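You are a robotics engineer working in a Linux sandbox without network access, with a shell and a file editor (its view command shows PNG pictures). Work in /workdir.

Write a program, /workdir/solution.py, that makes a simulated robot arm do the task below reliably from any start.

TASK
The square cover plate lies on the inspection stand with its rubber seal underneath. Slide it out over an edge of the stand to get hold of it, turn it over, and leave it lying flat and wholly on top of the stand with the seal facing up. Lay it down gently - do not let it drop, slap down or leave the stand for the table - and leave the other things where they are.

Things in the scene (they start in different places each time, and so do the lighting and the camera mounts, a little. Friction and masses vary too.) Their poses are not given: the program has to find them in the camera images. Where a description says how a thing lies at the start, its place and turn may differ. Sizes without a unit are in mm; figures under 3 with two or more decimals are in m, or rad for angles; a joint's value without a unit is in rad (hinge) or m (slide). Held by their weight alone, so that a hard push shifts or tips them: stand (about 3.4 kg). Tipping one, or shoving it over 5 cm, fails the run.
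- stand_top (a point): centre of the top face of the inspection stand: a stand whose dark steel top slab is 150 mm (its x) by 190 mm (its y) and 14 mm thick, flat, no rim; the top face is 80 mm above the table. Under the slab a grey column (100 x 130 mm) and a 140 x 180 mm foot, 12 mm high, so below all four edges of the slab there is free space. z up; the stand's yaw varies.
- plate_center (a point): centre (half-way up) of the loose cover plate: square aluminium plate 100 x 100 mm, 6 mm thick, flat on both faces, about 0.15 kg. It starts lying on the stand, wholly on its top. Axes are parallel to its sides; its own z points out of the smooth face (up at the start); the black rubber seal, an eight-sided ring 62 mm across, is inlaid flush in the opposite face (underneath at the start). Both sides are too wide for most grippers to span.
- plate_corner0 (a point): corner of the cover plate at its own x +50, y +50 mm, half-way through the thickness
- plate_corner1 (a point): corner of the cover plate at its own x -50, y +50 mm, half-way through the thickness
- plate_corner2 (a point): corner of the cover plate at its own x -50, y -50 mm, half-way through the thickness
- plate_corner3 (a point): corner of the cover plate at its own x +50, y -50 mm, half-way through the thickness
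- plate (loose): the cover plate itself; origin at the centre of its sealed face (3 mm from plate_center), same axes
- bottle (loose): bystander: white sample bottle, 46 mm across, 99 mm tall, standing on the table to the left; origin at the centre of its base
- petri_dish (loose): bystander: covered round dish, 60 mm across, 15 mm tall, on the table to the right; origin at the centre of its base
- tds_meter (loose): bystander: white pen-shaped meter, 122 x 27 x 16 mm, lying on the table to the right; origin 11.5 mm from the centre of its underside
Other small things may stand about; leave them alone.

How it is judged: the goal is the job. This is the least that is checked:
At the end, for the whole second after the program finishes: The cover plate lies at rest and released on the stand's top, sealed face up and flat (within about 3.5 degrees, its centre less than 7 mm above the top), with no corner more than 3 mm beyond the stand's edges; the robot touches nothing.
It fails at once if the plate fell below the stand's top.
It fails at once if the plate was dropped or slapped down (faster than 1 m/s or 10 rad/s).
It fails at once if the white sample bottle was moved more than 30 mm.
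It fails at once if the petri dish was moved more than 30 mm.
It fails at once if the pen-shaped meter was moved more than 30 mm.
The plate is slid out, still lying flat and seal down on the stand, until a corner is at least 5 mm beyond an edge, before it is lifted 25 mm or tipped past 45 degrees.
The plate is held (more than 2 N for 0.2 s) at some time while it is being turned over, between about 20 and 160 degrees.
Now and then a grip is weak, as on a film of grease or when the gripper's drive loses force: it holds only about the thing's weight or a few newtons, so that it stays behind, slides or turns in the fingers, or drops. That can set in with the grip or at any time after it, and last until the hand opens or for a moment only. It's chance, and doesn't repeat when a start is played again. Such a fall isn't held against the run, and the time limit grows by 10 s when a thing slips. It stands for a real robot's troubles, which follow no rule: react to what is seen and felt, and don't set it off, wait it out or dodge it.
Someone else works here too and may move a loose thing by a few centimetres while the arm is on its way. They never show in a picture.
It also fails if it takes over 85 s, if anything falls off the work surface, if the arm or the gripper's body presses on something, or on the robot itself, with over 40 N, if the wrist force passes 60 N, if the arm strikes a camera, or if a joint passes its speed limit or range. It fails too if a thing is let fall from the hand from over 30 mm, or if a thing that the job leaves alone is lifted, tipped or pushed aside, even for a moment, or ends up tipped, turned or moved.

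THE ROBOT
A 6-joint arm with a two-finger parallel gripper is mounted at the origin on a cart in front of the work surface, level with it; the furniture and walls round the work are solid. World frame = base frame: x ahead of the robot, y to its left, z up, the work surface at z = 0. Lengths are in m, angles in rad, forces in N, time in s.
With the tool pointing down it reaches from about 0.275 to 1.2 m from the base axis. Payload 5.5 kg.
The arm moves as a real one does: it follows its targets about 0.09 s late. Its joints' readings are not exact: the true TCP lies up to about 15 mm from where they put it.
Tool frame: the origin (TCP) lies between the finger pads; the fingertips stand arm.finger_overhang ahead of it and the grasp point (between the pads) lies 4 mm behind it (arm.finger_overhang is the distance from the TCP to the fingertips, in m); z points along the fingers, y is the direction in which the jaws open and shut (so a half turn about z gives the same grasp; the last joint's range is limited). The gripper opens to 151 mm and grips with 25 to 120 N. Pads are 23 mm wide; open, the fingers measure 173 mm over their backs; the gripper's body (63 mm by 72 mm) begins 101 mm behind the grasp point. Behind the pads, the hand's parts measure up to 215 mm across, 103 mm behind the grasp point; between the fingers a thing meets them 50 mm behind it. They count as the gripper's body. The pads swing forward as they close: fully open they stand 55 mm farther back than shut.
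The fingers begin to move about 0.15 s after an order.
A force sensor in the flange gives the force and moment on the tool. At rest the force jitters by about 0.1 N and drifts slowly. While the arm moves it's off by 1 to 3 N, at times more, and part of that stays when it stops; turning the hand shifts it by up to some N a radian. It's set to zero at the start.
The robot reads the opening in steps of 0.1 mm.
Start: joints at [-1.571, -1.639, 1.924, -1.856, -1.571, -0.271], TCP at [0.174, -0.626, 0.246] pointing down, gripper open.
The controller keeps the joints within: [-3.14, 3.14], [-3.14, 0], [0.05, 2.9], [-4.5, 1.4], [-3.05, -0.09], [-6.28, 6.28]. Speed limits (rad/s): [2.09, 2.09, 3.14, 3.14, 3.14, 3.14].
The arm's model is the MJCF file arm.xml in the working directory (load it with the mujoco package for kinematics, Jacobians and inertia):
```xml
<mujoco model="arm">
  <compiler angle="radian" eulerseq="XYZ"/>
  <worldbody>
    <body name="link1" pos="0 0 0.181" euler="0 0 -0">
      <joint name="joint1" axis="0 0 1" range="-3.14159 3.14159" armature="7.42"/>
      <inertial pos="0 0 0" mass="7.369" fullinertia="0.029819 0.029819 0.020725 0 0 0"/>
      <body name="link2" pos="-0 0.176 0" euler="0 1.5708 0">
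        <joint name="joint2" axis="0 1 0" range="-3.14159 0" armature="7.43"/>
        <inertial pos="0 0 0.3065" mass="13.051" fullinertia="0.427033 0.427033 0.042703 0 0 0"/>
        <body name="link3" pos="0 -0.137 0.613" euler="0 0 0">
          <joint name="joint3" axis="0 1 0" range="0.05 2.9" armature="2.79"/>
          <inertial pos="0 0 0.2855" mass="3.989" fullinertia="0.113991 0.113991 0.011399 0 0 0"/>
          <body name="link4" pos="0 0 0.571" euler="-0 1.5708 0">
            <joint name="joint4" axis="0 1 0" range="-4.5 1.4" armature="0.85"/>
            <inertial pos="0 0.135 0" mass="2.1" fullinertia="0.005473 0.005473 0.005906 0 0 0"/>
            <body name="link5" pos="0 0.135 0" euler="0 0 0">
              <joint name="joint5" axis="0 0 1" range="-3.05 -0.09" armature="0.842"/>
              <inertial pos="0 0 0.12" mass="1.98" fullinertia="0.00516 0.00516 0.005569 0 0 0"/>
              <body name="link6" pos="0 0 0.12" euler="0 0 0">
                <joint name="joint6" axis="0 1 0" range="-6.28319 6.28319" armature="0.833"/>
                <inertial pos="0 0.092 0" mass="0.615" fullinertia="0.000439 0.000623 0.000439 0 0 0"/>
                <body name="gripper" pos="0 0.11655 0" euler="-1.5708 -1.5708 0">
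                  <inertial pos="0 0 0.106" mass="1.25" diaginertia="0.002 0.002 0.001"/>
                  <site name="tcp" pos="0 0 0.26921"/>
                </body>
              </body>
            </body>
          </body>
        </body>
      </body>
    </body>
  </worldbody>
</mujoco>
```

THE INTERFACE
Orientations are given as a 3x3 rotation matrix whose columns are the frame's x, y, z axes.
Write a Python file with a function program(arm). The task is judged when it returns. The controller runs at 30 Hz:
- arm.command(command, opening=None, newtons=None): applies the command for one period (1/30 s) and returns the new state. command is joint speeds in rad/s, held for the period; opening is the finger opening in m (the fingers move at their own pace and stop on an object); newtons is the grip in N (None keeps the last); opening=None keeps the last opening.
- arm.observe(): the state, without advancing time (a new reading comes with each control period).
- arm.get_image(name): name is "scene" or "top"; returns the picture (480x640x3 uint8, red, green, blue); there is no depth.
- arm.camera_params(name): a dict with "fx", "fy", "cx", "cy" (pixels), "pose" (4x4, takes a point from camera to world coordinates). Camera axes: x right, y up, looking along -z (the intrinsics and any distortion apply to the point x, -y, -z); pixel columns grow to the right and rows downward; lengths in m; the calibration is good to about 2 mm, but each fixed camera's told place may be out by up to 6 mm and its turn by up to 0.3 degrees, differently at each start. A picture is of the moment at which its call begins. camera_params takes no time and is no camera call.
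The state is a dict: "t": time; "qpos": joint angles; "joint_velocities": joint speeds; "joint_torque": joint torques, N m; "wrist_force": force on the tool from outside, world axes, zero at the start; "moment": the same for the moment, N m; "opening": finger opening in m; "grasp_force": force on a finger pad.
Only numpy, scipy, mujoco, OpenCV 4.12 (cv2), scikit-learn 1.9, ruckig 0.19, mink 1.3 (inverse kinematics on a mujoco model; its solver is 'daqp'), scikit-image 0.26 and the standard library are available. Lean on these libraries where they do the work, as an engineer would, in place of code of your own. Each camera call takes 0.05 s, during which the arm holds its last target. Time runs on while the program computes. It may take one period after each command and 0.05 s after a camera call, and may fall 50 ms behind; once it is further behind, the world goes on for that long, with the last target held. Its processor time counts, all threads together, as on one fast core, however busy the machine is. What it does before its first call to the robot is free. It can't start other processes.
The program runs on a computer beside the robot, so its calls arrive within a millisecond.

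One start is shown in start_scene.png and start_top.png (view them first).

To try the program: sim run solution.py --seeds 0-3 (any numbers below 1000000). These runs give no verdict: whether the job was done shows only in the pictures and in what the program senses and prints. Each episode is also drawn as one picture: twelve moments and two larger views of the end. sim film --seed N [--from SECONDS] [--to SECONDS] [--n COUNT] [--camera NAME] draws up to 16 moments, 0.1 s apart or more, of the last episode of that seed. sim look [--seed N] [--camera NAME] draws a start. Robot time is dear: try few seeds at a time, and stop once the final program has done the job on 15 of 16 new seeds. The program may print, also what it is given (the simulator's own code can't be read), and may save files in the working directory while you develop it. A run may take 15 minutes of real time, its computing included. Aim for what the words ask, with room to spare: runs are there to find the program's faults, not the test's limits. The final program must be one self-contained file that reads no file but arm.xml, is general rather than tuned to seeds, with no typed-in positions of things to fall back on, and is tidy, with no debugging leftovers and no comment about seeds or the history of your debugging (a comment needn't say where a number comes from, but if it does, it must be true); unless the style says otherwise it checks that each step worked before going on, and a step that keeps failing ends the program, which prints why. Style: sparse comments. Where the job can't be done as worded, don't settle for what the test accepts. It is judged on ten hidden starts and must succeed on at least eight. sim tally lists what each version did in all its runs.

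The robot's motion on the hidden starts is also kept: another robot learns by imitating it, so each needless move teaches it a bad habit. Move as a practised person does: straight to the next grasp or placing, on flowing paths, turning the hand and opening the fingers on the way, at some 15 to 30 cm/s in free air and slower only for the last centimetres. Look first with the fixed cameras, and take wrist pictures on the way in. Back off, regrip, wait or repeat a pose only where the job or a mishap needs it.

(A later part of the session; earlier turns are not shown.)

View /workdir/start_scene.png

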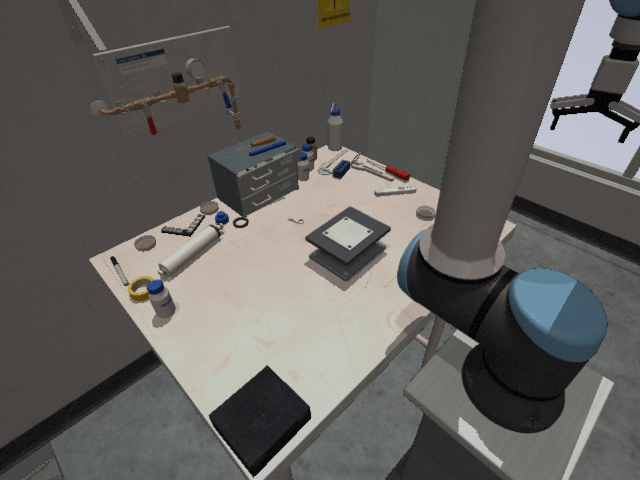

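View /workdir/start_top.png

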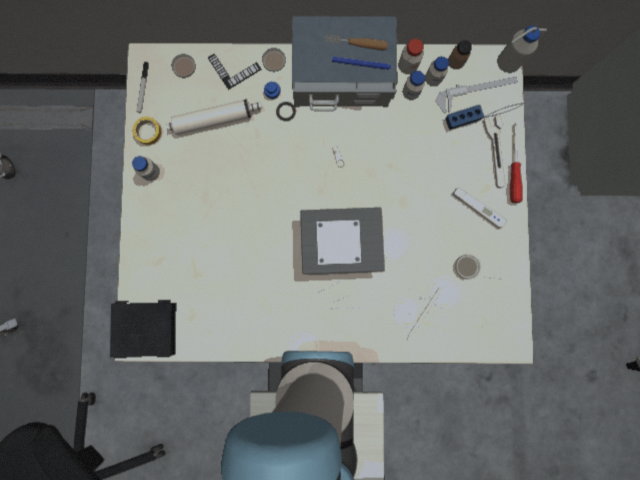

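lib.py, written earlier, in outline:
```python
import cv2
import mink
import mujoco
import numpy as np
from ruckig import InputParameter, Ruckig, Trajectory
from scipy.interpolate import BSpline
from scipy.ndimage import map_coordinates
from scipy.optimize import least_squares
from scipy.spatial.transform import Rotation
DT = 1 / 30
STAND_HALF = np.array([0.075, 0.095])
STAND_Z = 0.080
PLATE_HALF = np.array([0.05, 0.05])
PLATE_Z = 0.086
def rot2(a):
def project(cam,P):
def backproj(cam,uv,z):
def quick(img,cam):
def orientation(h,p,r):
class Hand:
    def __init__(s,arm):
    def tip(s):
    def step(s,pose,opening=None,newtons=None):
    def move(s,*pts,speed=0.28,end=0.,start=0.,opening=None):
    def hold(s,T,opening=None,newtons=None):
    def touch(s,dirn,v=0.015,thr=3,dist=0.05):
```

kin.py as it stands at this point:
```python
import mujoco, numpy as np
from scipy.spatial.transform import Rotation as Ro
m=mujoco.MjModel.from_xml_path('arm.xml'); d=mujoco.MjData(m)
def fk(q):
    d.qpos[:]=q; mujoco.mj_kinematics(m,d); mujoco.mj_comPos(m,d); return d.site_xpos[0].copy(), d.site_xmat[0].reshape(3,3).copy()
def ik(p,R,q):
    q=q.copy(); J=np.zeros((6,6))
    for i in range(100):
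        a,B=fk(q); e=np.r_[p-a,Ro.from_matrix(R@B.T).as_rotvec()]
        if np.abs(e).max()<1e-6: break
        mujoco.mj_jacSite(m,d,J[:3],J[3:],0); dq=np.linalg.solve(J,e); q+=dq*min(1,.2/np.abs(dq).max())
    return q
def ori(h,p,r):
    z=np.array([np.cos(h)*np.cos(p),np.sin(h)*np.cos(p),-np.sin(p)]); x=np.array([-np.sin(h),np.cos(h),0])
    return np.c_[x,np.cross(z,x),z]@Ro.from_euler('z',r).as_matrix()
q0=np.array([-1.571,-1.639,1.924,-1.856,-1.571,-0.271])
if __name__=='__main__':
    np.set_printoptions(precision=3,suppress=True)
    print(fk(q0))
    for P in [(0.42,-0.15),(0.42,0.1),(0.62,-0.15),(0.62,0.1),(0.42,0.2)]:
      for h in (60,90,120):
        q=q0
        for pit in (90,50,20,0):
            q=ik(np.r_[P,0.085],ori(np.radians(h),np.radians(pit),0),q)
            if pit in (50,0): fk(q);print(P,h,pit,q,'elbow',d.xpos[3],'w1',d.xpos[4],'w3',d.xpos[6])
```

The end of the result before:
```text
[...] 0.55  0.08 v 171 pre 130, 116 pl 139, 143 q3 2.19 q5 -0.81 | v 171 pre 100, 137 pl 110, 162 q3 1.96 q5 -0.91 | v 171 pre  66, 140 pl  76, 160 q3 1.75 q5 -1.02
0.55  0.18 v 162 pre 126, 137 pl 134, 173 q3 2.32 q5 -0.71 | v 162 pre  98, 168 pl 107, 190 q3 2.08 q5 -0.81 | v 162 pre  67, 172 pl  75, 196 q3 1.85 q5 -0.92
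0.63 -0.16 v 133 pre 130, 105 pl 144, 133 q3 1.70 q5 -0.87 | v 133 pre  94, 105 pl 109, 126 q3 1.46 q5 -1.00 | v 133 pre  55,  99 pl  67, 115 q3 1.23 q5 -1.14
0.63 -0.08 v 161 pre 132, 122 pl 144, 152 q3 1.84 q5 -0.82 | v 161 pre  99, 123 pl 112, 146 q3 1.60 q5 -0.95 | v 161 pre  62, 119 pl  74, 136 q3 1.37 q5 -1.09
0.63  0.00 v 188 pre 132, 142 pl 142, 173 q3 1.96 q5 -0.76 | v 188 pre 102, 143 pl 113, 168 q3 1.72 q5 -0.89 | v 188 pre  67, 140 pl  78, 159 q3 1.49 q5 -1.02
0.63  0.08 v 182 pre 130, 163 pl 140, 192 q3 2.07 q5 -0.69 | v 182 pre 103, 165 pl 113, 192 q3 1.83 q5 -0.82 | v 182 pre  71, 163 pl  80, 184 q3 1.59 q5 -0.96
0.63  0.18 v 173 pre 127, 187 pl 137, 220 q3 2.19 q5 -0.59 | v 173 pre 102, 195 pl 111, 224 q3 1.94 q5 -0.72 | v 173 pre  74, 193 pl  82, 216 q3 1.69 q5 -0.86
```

```bash
cd /workdir; cat > solution.py <<'E'
"""Turn the cover plate over on the inspection stand.

The fingers straddle the plate and push it out over the stand's right-hand edge. The hand then
pinches the overhang from the side, rolls the plate over, lays it down and pushes it back in.
"""
from collections import namedtuple

import cv2
import mink
import mujoco
import numpy as np
from ruckig import InputParameter, Ruckig, Trajectory
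from scipy.interpolate import BSpline
from scipy.optimize import minimize
from scipy.spatial.transform import Rotation

DT = 1 / 30
STAND_HALF = np.array([0.075, 0.095])
STAND_TOP = 0.080
PLATE_HALF = 0.050
PLATE_THICK = 0.006
PLATE_MID = STAND_TOP + PLATE_THICK / 2
PLATE_TOP = STAND_TOP + PLATE_THICK
PAD_WIDTH = 0.023
FINGER_THICK = 0.011

OVERHANG = 0.034
BITE = 0.025            # length of pad on the plate
TIP_GAP = 0.002         # fingertips above the stand while they push
STRADDLE = 0.140
CAGE = 0.1007
MOUTH = 0.028
GRIP = 70
DOWN = np.pi / 2
PINCH_PITCH = np.radians(4)     # keeps the wrist clear of things on the table
PUSH_PITCH = np.radians(10)
FREE_SPEED = 0.28
TOUCH_SPEED = 0.012
TRIES = 5
LAST_START = 68         # no new try after this time

# A hand pose is the point midway between the fingertips, three angles and the opening.
X, Y, Z, HEADING, PITCH, ROLL, OPENING = range(7)
PATH_METRIC = np.array([1, 1, 1, 0.25, 0.25, 0.14, 1])

Fit = namedtuple("Fit", "xy yaw score")
Plate = namedtuple("Plate", "xy yaw sealed")


class StepFailed(Exception):
    pass


def turn(angle):
    c, s = np.cos(angle), np.sin(angle)
    return np.array([[c, -s], [s, c]])


def unit(angle):
    return np.array([np.cos(angle), np.sin(angle)])


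def nearest(angle, target, period):
    return target + (angle - target + period / 2) % period - period / 2


def changed(pose, **values):
    out = np.array(pose)
    index = dict(xy=slice(2), z=Z, heading=HEADING, pitch=PITCH, roll=ROLL, opening=OPENING)
    for name, value in values.items():
        out[index[name]] = value
    return out


def swing(opening):
    """How far the pads stand back from their shut position."""
    return 1.026 * (0.08 - np.sqrt(0.08 ** 2 - opening ** 2 / 4))


# ---------------------------------------------------------------- vision

def rectangle_edges(half):
    """Points on the outline and their outward normals."""
    points, normals = [], []
    for normal in np.array([[1, 0], [0, 1], [-1, 0], [0, -1]]):
        for s in np.linspace(-0.9, 0.9, 19):
            points.append((normal + s * normal[::-1]) * half)
            normals.append(normal)
    return np.array(points), np.array(normals, float)


def plate_edges():
    """Outline and corner holes; the normals point from dark to light."""
    points, normals = rectangle_edges(PLATE_HALF)
    rim = unit(np.arange(8) * np.pi / 4).T
    holes = [0.041 * np.array([i, j]) + 0.0045 * rim for i in (-1, 1) for j in (-1, 1)]
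    return np.vstack([points, *holes]), np.vstack([-normals, *[rim] * 4])


def lookup(image, pixels):
    flat = pixels.reshape(-1, pixels.shape[-2], 2).astype(np.float32)
    values = cv2.remap(image, flat, None, cv2.INTER_LINEAR, borderMode=cv2.BORDER_REPLICATE)
    return values.reshape(pixels.shape[:-1] + image.shape[2:])


class Camera:
    def __init__(self, arm, name):
        self.arm, self.name = arm, name
        params = arm.camera_params(name)
        self.focal = np.array([-params["fx"], params["fy"]])
        self.centre = np.array([params["cx"], params["cy"]])
        self.axes = np.array(params["pose"])[:3, :3]
        self.origin = np.array(params["pose"])[:3, 3]

    def snap(self):
        self.gray = cv2.cvtColor(self.arm.get_image(self.name), cv2.COLOR_RGB2GRAY).astype(np.float32)
        return self

    def project(self, points):
        local = (points - self.origin) @ self.axes
        return self.centre + self.focal * local[..., :2] / local[..., 2:]

    def on_plane(self, xy, z):
        return self.project(np.concatenate([xy, np.full(xy.shape[:-1] + (1,), z)], -1))

    def aim(self, z):
        axis = self.axes[:, 2]
        return (self.origin + axis * (z - self.origin[2]) / axis[2])[:2]

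    def edge_field(self, centre, z, half, step):
        """Softly normalised brightness gradient on a level square, and the square's first corner."""
        size = int(2 * half / step) + 1
        corner = centre - half
        cells = np.float32([[0, 0], [size, 0], [size, size], [0, size]])
        warp = cv2.getPerspectiveTransform(cells, np.float32(self.on_plane(corner + cells * step, z)))
        flat = cv2.warpPerspective(self.gray, warp, (size, size), flags=cv2.INTER_LINEAR | cv2.WARP_INVERSE_MAP)
        flat = cv2.GaussianBlur(flat, (0, 0), max(0.5, 0.001 / step))
        gx, gy = (cv2.Sobel(flat, -1, dx, 1 - dx, scale=1 / (8000 * step)) for dx in (1, 0))
        return np.dstack([gx, gy]) / (cv2.magnitude(gx, gy) + 6)[..., None], corner

    def search(self, edges, z, centre, reach, yaws):
        points, normals = edges
        step = 0.003
        radius = int(np.linalg.norm(points, axis=1).max() / step) + 1
        field, corner = self.edge_field(centre, z, reach + radius * step, step)
        fits = []
        for yaw in yaws:
            template = np.zeros((2 * radius + 1, 2 * radius + 1, 2), np.float32)
            cols, rows = np.rint(points @ turn(yaw).T / step + radius).astype(int).T
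            np.add.at(template, (rows, cols), normals @ turn(yaw).T / len(points))
            _, score, _, cell = cv2.minMaxLoc(cv2.matchTemplate(field, template, cv2.TM_CCORR))
            fits.append(Fit(corner + (np.array(cell) + radius) * step, yaw, score))
        return max(fits, key=lambda fit: fit.score)

    def refine(self, edges, z, guess):
        points, normals = edges
        step = 0.001
        field, corner = self.edge_field(guess.xy, z, np.linalg.norm(points, axis=1).max() + 0.01, step)

        def cost(p):
            rotation = turn(guess.yaw + np.radians(p[2])).T
            cells = (points @ rotation + guess.xy - corner) / step + p[:2]
            return -np.sum(lookup(field, cells) * (normals @ rotation)) / len(points)

        simplex = np.vstack([np.zeros(3), 1.5 * np.eye(3)])
        best = minimize(cost, simplex[0], method="Nelder-Mead",
                        options=dict(initial_simplex=simplex, xatol=0.1, fatol=1e-3, maxfev=100))
        return Fit(guess.xy + best.x[:2] * step, guess.yaw + np.radians(best.x[2]), -best.fun)

    def find_plate(self, centre, reach, z=PLATE_TOP, yaw=None):
        """The plate near centre, or None."""
        yaws = np.radians(np.arange(-45, 45, 5)) if yaw is None else yaw + np.radians(np.arange(-20, 21, 5))
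        fit = self.refine(PLATE_EDGES, z, self.search(PLATE_EDGES, z, centre, reach, yaws))
        if fit.score < 0.25:
            return None
        rays = unit(np.linspace(0, 2 * np.pi, 32, endpoint=False)).T
        rings = lookup(self.gray, self.on_plane(fit.xy + np.multiply.outer([0.015, 0.028, 0.040], rays), z))
        sealed = np.mean(rings[1] < 0.6 * np.minimum(rings[0], rings[2])) > 0.3
        return Plate(fit.xy, fit.yaw, sealed)

    def find_stand(self, centre):
        points, normals = rectangle_edges(STAND_HALF)
        fit = self.search((points, normals), STAND_TOP, centre, 0.06, np.radians(np.arange(-90, 90, 3)))
        # The slab's side and the foot show below edges that face the camera.
        sight = self.origin[:2] - fit.xy - points @ turn(fit.yaw).T
        sharp = np.sum(sight * (normals @ turn(fit.yaw).T), axis=1) < 0.03 * self.origin[2]
        fit = self.refine((points[sharp], normals[sharp]), STAND_TOP, fit)
        return fit if fit.score > 0.3 else None

    def fingertip_match(self, tip, axes, opening, offsets):
        """How well the black fingertips' outline fits the picture at tip + each offset."""
        hulls = []
        for side in (-1, 1):
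            box = np.array([[x, side * (opening / 2 + y), z] for x in (-PAD_WIDTH / 2, PAD_WIDTH / 2)
                            for y in (0, FINGER_THICK) for z in (0, -0.024)])
            pixels = np.float32(self.project(tip + box @ axes.T))
            order = cv2.convexHull(pixels, returnPoints=False)[:, 0]
            hulls.append((pixels[order], box[order, 2] == 0))
        points, normals = [], []
        for (hull, front), (other, _) in (hulls, hulls[::-1]):
            for i in range(len(hull)):
                if front[i - 1] or front[i]:
                    edge = hull[i] - hull[i - 1]
                    length = np.linalg.norm(edge)
                    for s in np.arange(0.5, length) / length:
                        point = hull[i - 1] + s * edge
                        if cv2.pointPolygonTest(other, tuple(map(float, point)), True) < -1:
                            points.append(point)
                            normals.append(np.array([edge[1], -edge[0]]) / length)
        points, normals = np.array(points), np.array(normals)
        ticks = np.arange(-14, 14.1, 0.5)
        shifts = np.stack(np.meshgrid(ticks, ticks), -1)[:, :, None]
        log = np.log(self.gray + 25)
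        contrast = lookup(log, shifts + points + normals) - lookup(log, shifts + points - normals)
        moved = self.project(tip + offsets) - self.project(tip)
        return lookup(contrast.mean(-1), (moved - ticks[0]) / 0.5)


PLATE_EDGES = plate_edges()


# ---------------------------------------------------------------- motion

class Hand:
    def __init__(self, arm):
        self.arm = arm
        model = mujoco.MjModel.from_xml_path("arm.xml")
        self.target, self.measured = mink.Configuration(model), mink.Configuration(model)
        self.task = mink.FrameTask("tcp", "site", position_cost=1.0, orientation_cost=0.3)
        self.limits = [mink.ConfigurationLimit(model), mink.VelocityLimit(
            model, {f"joint{i}": 1.5 if i < 3 else 2.4 for i in range(1, 7)})]
        self.state = arm.observe()
        self.target.update(self.state["qpos"])
        tip, axes = self.fingertips()
        roll = np.arctan2(-axes[1, 0], -axes[0, 0]) * -1
        self.pose = np.r_[tip, np.pi / 2, DOWN, roll, self.state["opening"]]
        self.speed = 0.0

    def fingertips(self):
        """Fingertip midpoint and tool axes according to the joint readings."""
        self.state = self.arm.observe()
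        self.measured.update(self.state["qpos"])
        tcp = self.measured.get_transform_frame_to_world("tcp", "site")
        axes = tcp.rotation().as_matrix()
        return tcp.translation() + axes[:, 2] * (self.arm.finger_overhang - swing(self.state["opening"])), axes

    def step(self, pose, opening=None, newtons=None):
        axes = Rotation.from_euler("ZYZ", pose[HEADING:OPENING] + [0, np.pi / 2, np.pi / 2]).as_matrix()
        tcp = pose[:3] - axes[:, 2] * (self.arm.finger_overhang - swing(pose[OPENING]))
        self.task.set_target(mink.SE3.from_rotation_and_translation(mink.SO3.from_matrix(axes), tcp))
        velocity = mink.solve_ik(self.target, [self.task], DT, "daqp", damping=1e-8, limits=self.limits)
        self.target.integrate_inplace(velocity, DT)
        self.pose = np.array(pose)
        self.state = self.arm.command(velocity, opening, newtons)

    def follow(self, path, speed=FREE_SPEED, end_speed=0.0, stop=None):
        """Run along a dense list of poses. False if stop() cut the run short."""
        length = np.r_[0, np.cumsum(np.linalg.norm(np.diff(path, axis=0) * PATH_METRIC, axis=1))]
        plan = InputParameter(1)
        plan.current_velocity = [min(self.speed, np.sqrt(0.3 * length[-1]))]
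        plan.target_position = [length[-1]]
        plan.target_velocity = [min(end_speed, np.sqrt(0.1 * length[-1]))]
        plan.max_velocity, plan.max_acceleration, plan.max_jerk = [speed], [0.6], [4.0]
        profile = Trajectory(1)
        Ruckig(1).calculate(plan, profile)
        times = np.linspace(0, profile.duration, int(profile.duration / DT) + 2)[1:]
        done = [profile.at_time(t)[0][0] for t in times]
        poses = np.array([np.interp(done, length, column) for column in path.T]).T
        for i, pose in enumerate(poses):
            # The fingers answer two periods later than the arm.
            opening = poses[min(i + 2, len(poses) - 1), OPENING]
            self.step(pose, opening if np.ptp(path[:, OPENING]) > 1e-5 else None)
            if stop and stop():
                self.speed = 0.0
                return False
        self.speed = end_speed
        return True

    def move(self, *poses, **options):
        """Move to the last pose on a curve that the others shape."""
        control = np.array([self.pose, *poses])
        degree = min(3, len(poses))
        knots = np.r_[[0] * degree, np.linspace(0, 1, len(control) - degree + 1), [1] * degree]
        return self.follow(BSpline(knots, control, degree)(np.linspace(0, 1, 200)), **options)

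    def lower(self, floor, touched):
        """Creep down until touched(). Returns the fingertips' height then, or None."""
        self.speed = 0.0
        while self.pose[Z] > floor:
            self.step(changed(self.pose, z=self.pose[Z] - TOUCH_SPEED * DT))
            if touched():
                return self.fingertips()[0][Z]
        return None

    def pads_pressed(self, newtons):
        return lambda: self.state["grasp_force"] > newtons

    def lifted_by(self, newtons):
        """A test for a rise in the upward force, which ignores the sensor's slow drift."""
        history = [self.state["wrist_force"][Z]] * 4

        def test():
            history.append(self.state["wrist_force"][Z])
            return history[-1] - np.median(history[-16:-3]) > newtons
        return test

    def holding(self):
        return self.state["opening"] > PLATE_THICK / 2


# ---------------------------------------------------------------- the job

class Job:
    def __init__(self, arm):
        self.hand = Hand(arm)
        self.top, self.scene = Camera(arm, "top"), Camera(arm, "scene")
        self.bias = np.zeros(3)     # fingertips by the joint readings minus fingertips as seen
        self.stand = None

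    def survey(self):
        """Find plate and stand, and make the two cameras agree on the plate."""
        plate = self.top.snap().find_plate(self.top.aim(PLATE_TOP), 0.4)
        self.stand = plate and self.top.find_stand(plate.xy)
        again = self.stand and self.scene.snap().find_plate(plate.xy, 0.025, yaw=plate.yaw)
        if not again:
            raise StepFailed("cannot see the plate on the stand")
        self.scene.origin[:2] += plate.xy - again.xy
        self.heading = self.stand.yaw + np.pi / 2
        self.inward = unit(self.heading)
        self.edge = self.stand.xy - STAND_HALF[1] * self.inward
        return plate

    def look(self):
        for camera in (self.top, self.scene):
            plate = camera.snap().find_plate(self.stand.xy, 0.12)
            if plate:
                return plate
        raise StepFailed("cannot see the plate")

    def inside(self, xy):
        """Distance in from the stand's right-hand edge."""
        return (xy - self.edge) @ self.inward

    def margin(self, plate):
        """Least distance from the plate's corners to the stand's edges; negative if one overhangs."""
        corners = plate.xy + PLATE_HALF * np.sqrt(2) * unit(plate.yaw + np.pi * np.arange(0.25, 2, 0.5)).T
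        return np.min(STAND_HALF - np.abs((corners - self.stand.xy) @ turn(self.stand.yaw)))

    def pose(self, xy, z, heading, pitch, opening):
        roll = nearest(0, self.hand.pose[ROLL], np.pi)
        return np.r_[np.r_[xy, z] + self.bias, heading, pitch, roll, opening]

    def straddle(self, plate):
        """Bring the fingertips down to the stand on both sides of the plate."""
        hand = self.hand

        def above(plate):
            heading = nearest(plate.yaw, self.heading, np.pi / 2)
            return self.pose(plate.xy, PLATE_TOP + 0.015, heading, DOWN, STRADDLE)

        goal = above(plate)
        via = [changed(goal, z=goal[Z] + 0.09)]
        if hand.pose[Z] < goal[Z] + 0.06:
            via.insert(0, changed(hand.pose, z=goal[Z] + 0.07))
        hand.move(*via, goal, end_speed=TOUCH_SPEED)
        for _ in range(TRIES):
            plate = self.scene.snap().find_plate(plate.xy, 0.055, yaw=plate.yaw)
            if plate is None:
                raise StepFailed("lost sight of the plate on the way to it")
            goal = above(plate)
            if np.linalg.norm((goal - hand.pose) * [1, 1, 0, 0.06, 0, 0, 0]) < 0.004:
                break
            hand.move(goal)
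        height = hand.lower(STAND_TOP - 0.017, hand.pads_pressed(0.3))
        if height is None:
            raise StepFailed("the fingertips did not meet the stand")
        hand.step(changed(hand.pose, z=height + TIP_GAP))
        self.bias[Z] = height - STAND_TOP
        return plate

    def slide(self, plate, goal):
        """Cage the plate loosely between the fingers and push it to goal, square to the stand."""
        hand = self.hand
        plate = self.straddle(plate)
        hand.move(changed(hand.pose, opening=CAGE), speed=0.08)
        # Stop short and look: closing the cage shifts the plate by the arm's error.
        short = goal + self.inward * np.clip(self.inside(plate.xy) - self.inside(goal), 0, 0.022)
        hand.move(changed(hand.pose, xy=hand.pose[:2] + short - plate.xy, heading=self.heading),
                  speed=0.12, end_speed=0.03)
        tip = hand.fingertips()[0][:2]
        plate = self.scene.snap().find_plate(short, 0.03, yaw=self.heading)
        if plate is None or abs(self.inside(tip - self.bias[:2]) - self.inside(plate.xy)) > 0.025:
            raise StepFailed("the plate did not follow the fingers")
        self.bias[:2] += self.inward * (self.inside(tip - self.bias[:2]) - self.inside(plate.xy))
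        rest = self.inside(goal) - self.inside(plate.xy)
        hand.move(changed(hand.pose, xy=tip + rest * self.inward), speed=0.06)
        return Plate(plate.xy + rest * self.inward, plate.yaw, plate.sealed)

    def swing_to_side(self, plate):
        """Let go of the cage and swing the hand down level in front of the overhang."""
        hand = self.hand
        front = self.pose(plate.xy - (PLATE_HALF + 0.028) * self.inward, PLATE_MID,
                          self.heading, PINCH_PITCH, MOUTH)
        hand.move(changed(hand.pose, z=hand.pose[Z] + 0.035, opening=CAGE + 0.025),
                  changed(front, z=front[Z] + 0.05, pitch=DOWN / 2, opening=0.05), front)

    def sight_fingertips(self):
        """Measure the arm's error from the fingertips in both pictures."""
        ticks = np.arange(-0.02, 0.0201, 0.001)
        offsets = np.stack(np.meshgrid(ticks, ticks, ticks), -1).reshape(len(ticks), -1, 3)
        match = 0
        for camera in (self.top, self.scene):
            tip, axes = self.hand.fingertips()
            match += camera.snap().fingertip_match(tip - self.bias, axes, self.hand.state["opening"], offsets)
        if match.max() < 0.6:
            raise StepFailed("cannot see the fingertips")
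        self.bias -= offsets.reshape(-1, 3)[match.argmax()]

    def pinch(self, plate):
        hand = self.hand
        self.sight_fingertips()
        plate = self.top.find_plate(plate.xy, 0.045, yaw=self.heading)
        if plate is None:
            raise StepFailed("lost sight of the overhanging plate")
        heading = nearest(plate.yaw, self.heading, np.pi / 2)
        along = unit(heading)
        room = PLATE_HALF - self.inside(plate.xy) / (along @ self.inward)
        bite = min(BITE, room - 0.006 - PAD_WIDTH / 2 * abs(np.tan(heading - self.heading)))
        if bite < 0.018:
            raise StepFailed("the plate does not overhang enough")
        grasp = self.pose(plate.xy - (PLATE_HALF - bite) * along, PLATE_MID, heading, PINCH_PITCH, MOUTH)
        lined_up = changed(grasp, xy=grasp[:2] - (bite + 0.012) * along)
        if not hand.move(lined_up, grasp, speed=0.12, stop=hand.pads_pressed(1.0)):
            raise StepFailed("the fingers met something on the way in")
        rise = (2 * PLATE_HALF - bite) * np.sin(PINCH_PITCH) + 0.002
        hand.move(changed(grasp, z=grasp[Z] + rise, opening=PLATE_THICK), speed=0.06)
        for _ in range(15):
            hand.step(hand.pose, 0.0, GRIP)
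            if hand.state["grasp_force"] > GRIP / 2 and hand.holding():
                return
        raise StepFailed("no firm grip on the plate")

    def roll_over(self):
        """Half a turn about the fingers, low over the stand, which would catch the plate."""
        hand = self.hand
        start = hand.pose
        end = self.pose(self.edge - (OVERHANG - BITE) * self.inward, 0, self.heading, PINCH_PITCH, PLATE_THICK)
        end[Z] = start[Z] + 0.007
        end[ROLL] = start[ROLL] + (np.pi if start[ROLL] < -np.pi / 2 else -np.pi)
        s = np.linspace(0, 1, 200)
        share = s * s * (3 - 2 * s)
        path = start + np.outer(share, end - start)
        path[:, Z] += 0.010 * np.sin(np.pi * s) + PLATE_HALF * np.sin(np.pi * share)
        path[:, :2] += np.outer(0.025 * np.sin(np.pi * share), self.inward)
        if not hand.follow(path, stop=lambda: not hand.holding()):
            raise StepFailed("the plate slipped out of the fingers")

    def lay_down(self):
        hand = self.hand
        plate = self.top.snap().find_plate(self.edge + 0.016 * self.inward, 0.035,
                                           z=hand.pose[Z] - self.bias[Z], yaw=self.heading)
        if plate is None or not plate.sealed:
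            raise StepFailed("the plate is not seal up in the fingers")
        tip = hand.pose[:2] - self.bias[:2]
        skew = nearest(plate.yaw - self.heading, 0, np.pi / 2)
        reach = turn(-skew) @ (plate.xy - tip)
        inside = reach @ self.inward - 0.007 - PAD_WIDTH / 2 * abs(np.sin(skew))
        centre = self.edge + inside * self.inward
        drop = (reach @ self.inward + PLATE_HALF) * np.sin(PINCH_PITCH)
        goal = changed(hand.pose, xy=centre - reach + self.bias[:2], heading=hand.pose[HEADING] - skew)
        expected = PLATE_MID + drop + self.bias[Z]
        hand.move(changed(goal, z=expected + 0.006), end_speed=TOUCH_SPEED)
        height = hand.lower(expected - 0.006, hand.lifted_by(2.0))
        if height is None:
            raise StepFailed("the plate did not meet the stand")
        self.bias[Z] += height - expected
        hand.step(changed(hand.pose, z=height), PLATE_THICK, 25)
        hand.move(changed(hand.pose, z=height - drop, opening=MOUTH), speed=0.04)
        return Plate(centre, self.heading, True)

    def push_in(self, plate):
        hand = self.hand
        rim = plate.xy - PLATE_HALF * self.inward
        height = STAND_TOP + TIP_GAP + FINGER_THICK * np.cos(PUSH_PITCH)
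        behind = self.pose(rim - 0.008 * self.inward, height, self.heading, PUSH_PITCH, 0.0)
        home = changed(behind, xy=behind[:2] + (0.018 - self.inside(rim - 0.008 * self.inward)) * self.inward)
        out = changed(hand.pose, xy=rim - 0.014 * self.inward + self.bias[:2])
        hand.move(changed(out, xy=out[:2] + 0.008 * self.inward), out, changed(behind, xy=out[:2]), behind,
                  speed=0.15, end_speed=0.05)
        if not hand.move(home, speed=0.06, stop=hand.pads_pressed(3.0)):
            raise StepFailed("the fingers met the stand while pushing")

    def back_away(self):
        hand = self.hand
        if hand.pose[PITCH] > DOWN / 2:
            hand.move(changed(hand.pose, z=hand.pose[Z] + 0.04, opening=max(hand.pose[OPENING], CAGE + 0.02)))
        else:
            away = hand.pose[:2] - 0.05 * unit(hand.pose[HEADING])
            hand.move(changed(hand.pose, xy=away, z=hand.pose[Z] + 0.03))

    def run(self):
        plate = self.survey()
        plate = self.slide(plate, self.edge + (PLATE_HALF - OVERHANG) * self.inward)
        self.swing_to_side(plate)
        self.pinch(plate)
        self.roll_over()
        self.push_in(self.lay_down())
        self.back_away()
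        plate = self.look()
        print(plate, self.margin(plate))


def program(arm):
    cv2.setNumThreads(1)
    try:
        Job(arm).run()
    except StepFailed as reason:
        print(f"Stopped: {reason}.")
E
cat > offl.py <<'E'
import pickle,glob,time,cv2,numpy as np
from solution import *
cv2.setNumThreads(1)
class A:
    def __init__(s,d): s.d=d
    def camera_params(s,n): return s.d[n][1]
    def get_image(s,n): return s.d[n][0]
if __name__=='__main__':
  L,P=pickle.load(open(glob.glob('d/p2_*')[0],'rb')); cam=P[0][-1]['top'][1]
  ims=[]
  for s in range(52):
    im=cv2.imread(f'looks/top_{s}.png'); c=Camera(A({'top':(im[...,::-1].copy(),cam)}),'top').snap()
    t=time.time(); f=c.refine(PLATE_EDGES,PLATE_TOP,c.search(PLATE_EDGES,PLATE_TOP,c.aim(PLATE_TOP),.4,np.radians(np.arange(-45,45,5)))); t1=time.time(); st=c.find_stand(f.xy); t2=time.time()
    print(s,round(f.score,2),round(st.score,2),st.xy.round(3),np.degrees([st.yaw,f.yaw-st.yaw]).round(0),((f.xy-st.xy)@turn(st.yaw)).round(3),round(t1-t,3),round(t2-t1,3))
    g=np.stack(np.meshgrid(np.arange(-110,110,1.),np.arange(-110,110,1.)),-1)/1000@turn(st.yaw).T+st.xy
    r=lookup(im,c.on_plane(g,STAND_TOP)); cv2.rectangle(r,(35,15),(185,205),(0,0,255)); ims.append(r)
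  cv2.imwrite('m.png',np.vstack([np.hstack(ims[i:i+8]) for i in range(0,48,8)]))
  for f in glob.glob('d/p[12]_*'):
    L,P=pickle.load(open(f,'rb'))
    for n,t,pose,tip,op,d in P:
        o=[]
        for k in d:
            c=Camera(A(d),k).snap(); t=time.time()
            fit=c.refine(PLATE_EDGES,PLATE_TOP,c.search(PLATE_EDGES,PLATE_TOP,np.array([.53,0]),.15,np.radians(np.arange(-45,45,5)))); o.append((k,fit.xy.round(4),round(np.degrees(fit.yaw),1),round(fit.score,2),round(time.time()-t,3)))
        print(n,*o)
        if n=='pre':
            from lib import orientation
            ticks = np.arange(-0.02, 0.0201, 0.001); offsets = np.stack(np.meshgrid(ticks, ticks, ticks), -1).reshape(len(ticks), -1, 3)
            t=time.time(); M=[Camera(A(d),k).snap().fingertip_match(tip,orientation(*pose[3:]),op,offsets) for k in d]
            print([m.max() for m in M],sum(M).max(),offsets.reshape(-1,3)[sum(M).argmax()],time.time()-t)
E
python offl.py; python -c "
from solution import *; import kin
class A:
    finger_overhang=.014
    def observe(s): return dict(qpos=kin.q0,opening=.1508)
print(Hand(A()).pose)"
```

View /workdir/m.png

```text
0 0.74 0.53 [ 0.587 -0.03 ] [-16.   6.] [0.008 0.026] 0.195 0.084
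1 0.69 0.56 [0.512 0.013] [12. -1.] [-0.003 -0.004] 0.199 0.082
2 0.74 0.68 [0.487 0.066] [-12.   6.] [-0.005  0.009] 0.194 0.086
3 0.75 0.75 [ 0.606 -0.033] [ 1. 11.] [-0.005  0.012] 0.191 0.079
4 0.71 0.67 [0.57  0.011] [-12. -14.] [0.002 0.003] 0.191 0.085
5 0.74 0.76 [0.617 0.145] [ -7. -13.] [-0.009 -0.006] 0.194 0.082
6 0.69 0.71 [ 0.622 -0.016] [-7.  6.] [0.011 0.002] 0.194 0.076
7 0.65 0.75 [0.57  0.203] [-9.  9.] [-0.007  0.02 ] 0.195 0.08
8 0.73 0.68 [0.498 0.125] [ 8. -4.] [ 0.009 -0.006] 0.194 0.082
9 0.74 0.76 [0.6   0.047] [ 6. -0.] [0.013 0.029] 0.19 0.082
10 0.74 0.65 [ 0.599 -0.072] [-10.  -3.] [0.004 0.017] 0.188 0.081
11 0.72 0.66 [ 0.483 -0.038] [-15. -11.] [-0.009  0.027] 0.193 0.085
12 0.74 0.76 [0.612 0.063] [-13. -11.] [-0.002 -0.016] 0.194 0.083
13 0.73 0.73 [0.613 0.118] [ -7. -14.] [-0.012  0.026] 0.187 0.078
14 0.73 0.76 [ 0.608 -0.14 ] [10.  7.] [-0.003  0.025] 0.186 0.08
15 0.67 0.55 [0.563 0.042] [ 7. -6.] [0.01  0.002] 0.177 0.078
16 0.74 0.76 [0.54  0.025] [ -6. -10.] [-0.001 -0.012] 0.18 0.082
17 0.69 0.64 [ 0.523 -0.099] [-4. 12.] [ 0.003 -0.006] 0.189 0.079
18 0.74 0.75 [ 0.634 -0.059] [-13.   2.] [0.013 0.004] 0.183 0.078
19 0.74 0.73 [0.526 0.149] [-13. -10.] [ 0.004 -0.025] 0.192 0.083
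20 0.74 0.59 [ 0.518 -0.04 ] [-0. -6.] [ 0.002 -0.016] 0.193 0.083
21 0.71 0.65 [0.499 0.028] [-15. -11.] [0.004 0.028] 0.202 0.084
22 0.73 0.71 [ 0.513 -0.002] [-5. -0.] [ 0.002 -0.008] 0.202 0.083
23 0.75 0.67 [0.517 0.076] [-14.   7.] [0.002 0.026] 0.197 0.081
24 0.7 0.68 [ 0.643 -0.007] [-2.  4.] [-0.005 -0.002] 0.193 0.081
25 0.73 0.67 [ 0.518 -0.045] [-6. -4.] [ 0.012 -0.029] 0.196 0.085
26 0.74 0.73 [ 0.479 -0.011] [ 5. 15.] [-0.002  0.014] 0.196 0.081
27 0.73 0.7 [0.597 0.094] [0. 5.] [0.011 0.027] 0.198 0.082
28 0.73 0.67 [0.484 0.152] [-14. -10.] [0.    0.021] 0.198 0.083
29 0.75 0.74 [0.563 0.037] [12. -6.] [-0.    -0.026] 0.194 0.079
30 0.73 0.69 [ 0.503 -0.022] [-0. -7.] [ 0. -0.] 0.189 0.077
31 0.73 0.66 [ 0.612 -0.031] [-3. -9.] [ 0.005 -0.028] 0.187 0.077
32 0.71 0.68 [ 0.465 -0.005] [-7.  5.] [0.005 0.028] 0.192 0.08
33 0.72 0.69 [ 0.599 -0.008] [-4.  9.] [-0.006 -0.015] 0.196 0.082
34 0.69 0.6 [ 0.497 -0.084] [  6. -14.] [-0.013  0.021] 0.186 0.086
35 0.71 0.6 [ 0.611 -0.063] [11. 12.] [-0.01 -0.03] 0.196 0.08
36 0.71 0.7 [ 0.514 -0.084] [-4.  2.] [0.004 0.012] 0.181 0.073
37 0.75 0.76 [ 0.614 -0.098] [ 3. -0.] [0.009 0.026] 0.166 0.069
38 0.69 0.62 [ 0.451 -0.146] [2. 0.] [ 0.012 -0.022] 0.164 0.069
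39 0.74 0.7 [0.627 0.069] [-6.  2.] [-0.006  0.03 ] 0.165 0.071
40 0.72 0.55 [0.535 0.002] [-16.  -5.] [0.004 0.027] 0.166 0.071
41 0.72 0.63 [0.611 0.048] [-12.   8.] [-0.003 -0.024] 0.167 0.071
42 0.7 0.63 [0.55  0.026] [-12.   5.] [-0.    -0.027] 0.164 0.07
43 0.74 0.69 [ 0.455 -0.174] [9. 3.] [-0.001 -0.032] 0.164 0.072
44 0.74 0.69 [ 0.494 -0.104] [12. -3.] [-0.004 -0.01 ] 0.168 0.071
45 0.75 0.7 [ 0.587 -0.008] [8. 2.] [0.001 0.017] 0.171 0.072
46 0.71 0.5 [ 0.635 -0.093] [  3. -17.] [-0.001 -0.008] 0.174 0.072
47 0.72 0.62 [0.637 0.085] [-11. -16.] [-0.     0.022] 0.168 0.073
48 0.74 0.75 [0.491 0.065] [5. 1.] [0.005 0.022] 0.169 0.07
49 0.73 0.72 [0.61  0.021] [-0. 14.] [ 0.005 -0.029] 0.173 0.072
50 0.75 0.65 [ 0.505 -0.004] [11.  9.] [-0.005  0.018] 0.167 0.073
51 0.73 0.67 [ 0.503 -0.047] [-11.   7.] [ 0.005 -0.018] 0.17 0.071
start ('top', array([0.4837, 0.0759]), np.float64(-5.1), np.float64(0.74), 0.031) ('scene', array([0.4724, 0.0843]), np.float64(-5.0), np.float64(0.71), 0.03)
above ('top', array([0.484 , 0.0756]), np.float64(-5.5), np.float64(0.26), 0.031) ('scene', array([0.4713, 0.0843]), np.float64(-4.4), np.float64(0.51), 0.031)
caged ('top', array([ 0.4473, -0.0741]), np.float64(-11.2), np.float64(0.23), 0.03) ('scene', array([0.4729, 0.0861]), np.float64(-5.6), np.float64(0.52), 0.031)
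slid ('top', array([0.4782, 0.0411]), np.float64(-8.9), np.float64(0.32), 0.03) ('scene', array([0.467 , 0.0495]), np.float64(-8.7), np.float64(0.62), 0.03)
end ('top', array([0.4783, 0.0412]), np.float64(-8.9), np.float64(0.3), 0.03) ('scene', array([0.4669, 0.0497]), np.float64(-8.6), np.float64(0.7), 0.029)
start ('top', array([0.4927, 0.0038]), np.float64(11.6), np.float64(0.72), 0.03) ('scene', array([0.4967, 0.0013]), np.float64(11.6), np.float64(0.69), 0.03)
touch ('top', array([0.4927, 0.0037]), np.float64(11.6), np.float64(0.66), 0.029) ('scene', array([0.4967, 0.0015]), np.float64(11.7), np.float64(0.59), 0.029)
slid ('top', array([0.4927, 0.0038]), np.float64(11.6), np.float64(0.7), 0.029) ('scene', array([0.4967, 0.0014]), np.float64(11.6), np.float64(0.64), 0.03)
pre ('top', array([ 0.495 , -0.0121]), np.float64(12.9), np.float64(0.75), 0.029) ('scene', array([ 0.4991, -0.0145]), np.float64(12.8), np.float64(0.68), 0.029)
[np.float32(0.921914), np.float32(1.3821875)] 2.2083404 [-0.008  0.009  0.005] 0.014180421829223633
start ('top', array([0.6161, 0.0083]), np.float64(-7.6), np.float64(0.77), 0.03) ('scene', array([0.6052, 0.0076]), np.float64(-7.7), np.float64(0.68), 0.03)
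touch ('top', array([0.6161, 0.0083]), np.float64(-7.8), np.float64(0.64), 0.03) ('scene', array([0.6055, 0.0079]), np.float64(-7.5), np.float64(0.53), 0.029)
slid ('top', array([0.6163, 0.0084]), np.float64(-7.7), np.float64(0.78), 0.029) ('scene', array([0.6054, 0.0077]), np.float64(-7.8), np.float64(0.68), 0.029)
pre ('top', array([0.6163, 0.0084]), np.float64(-7.6), np.float64(0.77), 0.03) ('scene', array([0.6053, 0.0077]), np.float64(-7.9), np.float64(0.67), 0.03)
[np.float32(0.8072185), np.float32(0.84771484)] 1.4940213 [-0.002 -0.012 -0.012] 0.015401840209960938
[ 0.17380135 -0.6262954   0.28694396  1.57079633  1.57079633 -1.84159632
  0.1508    ]
```

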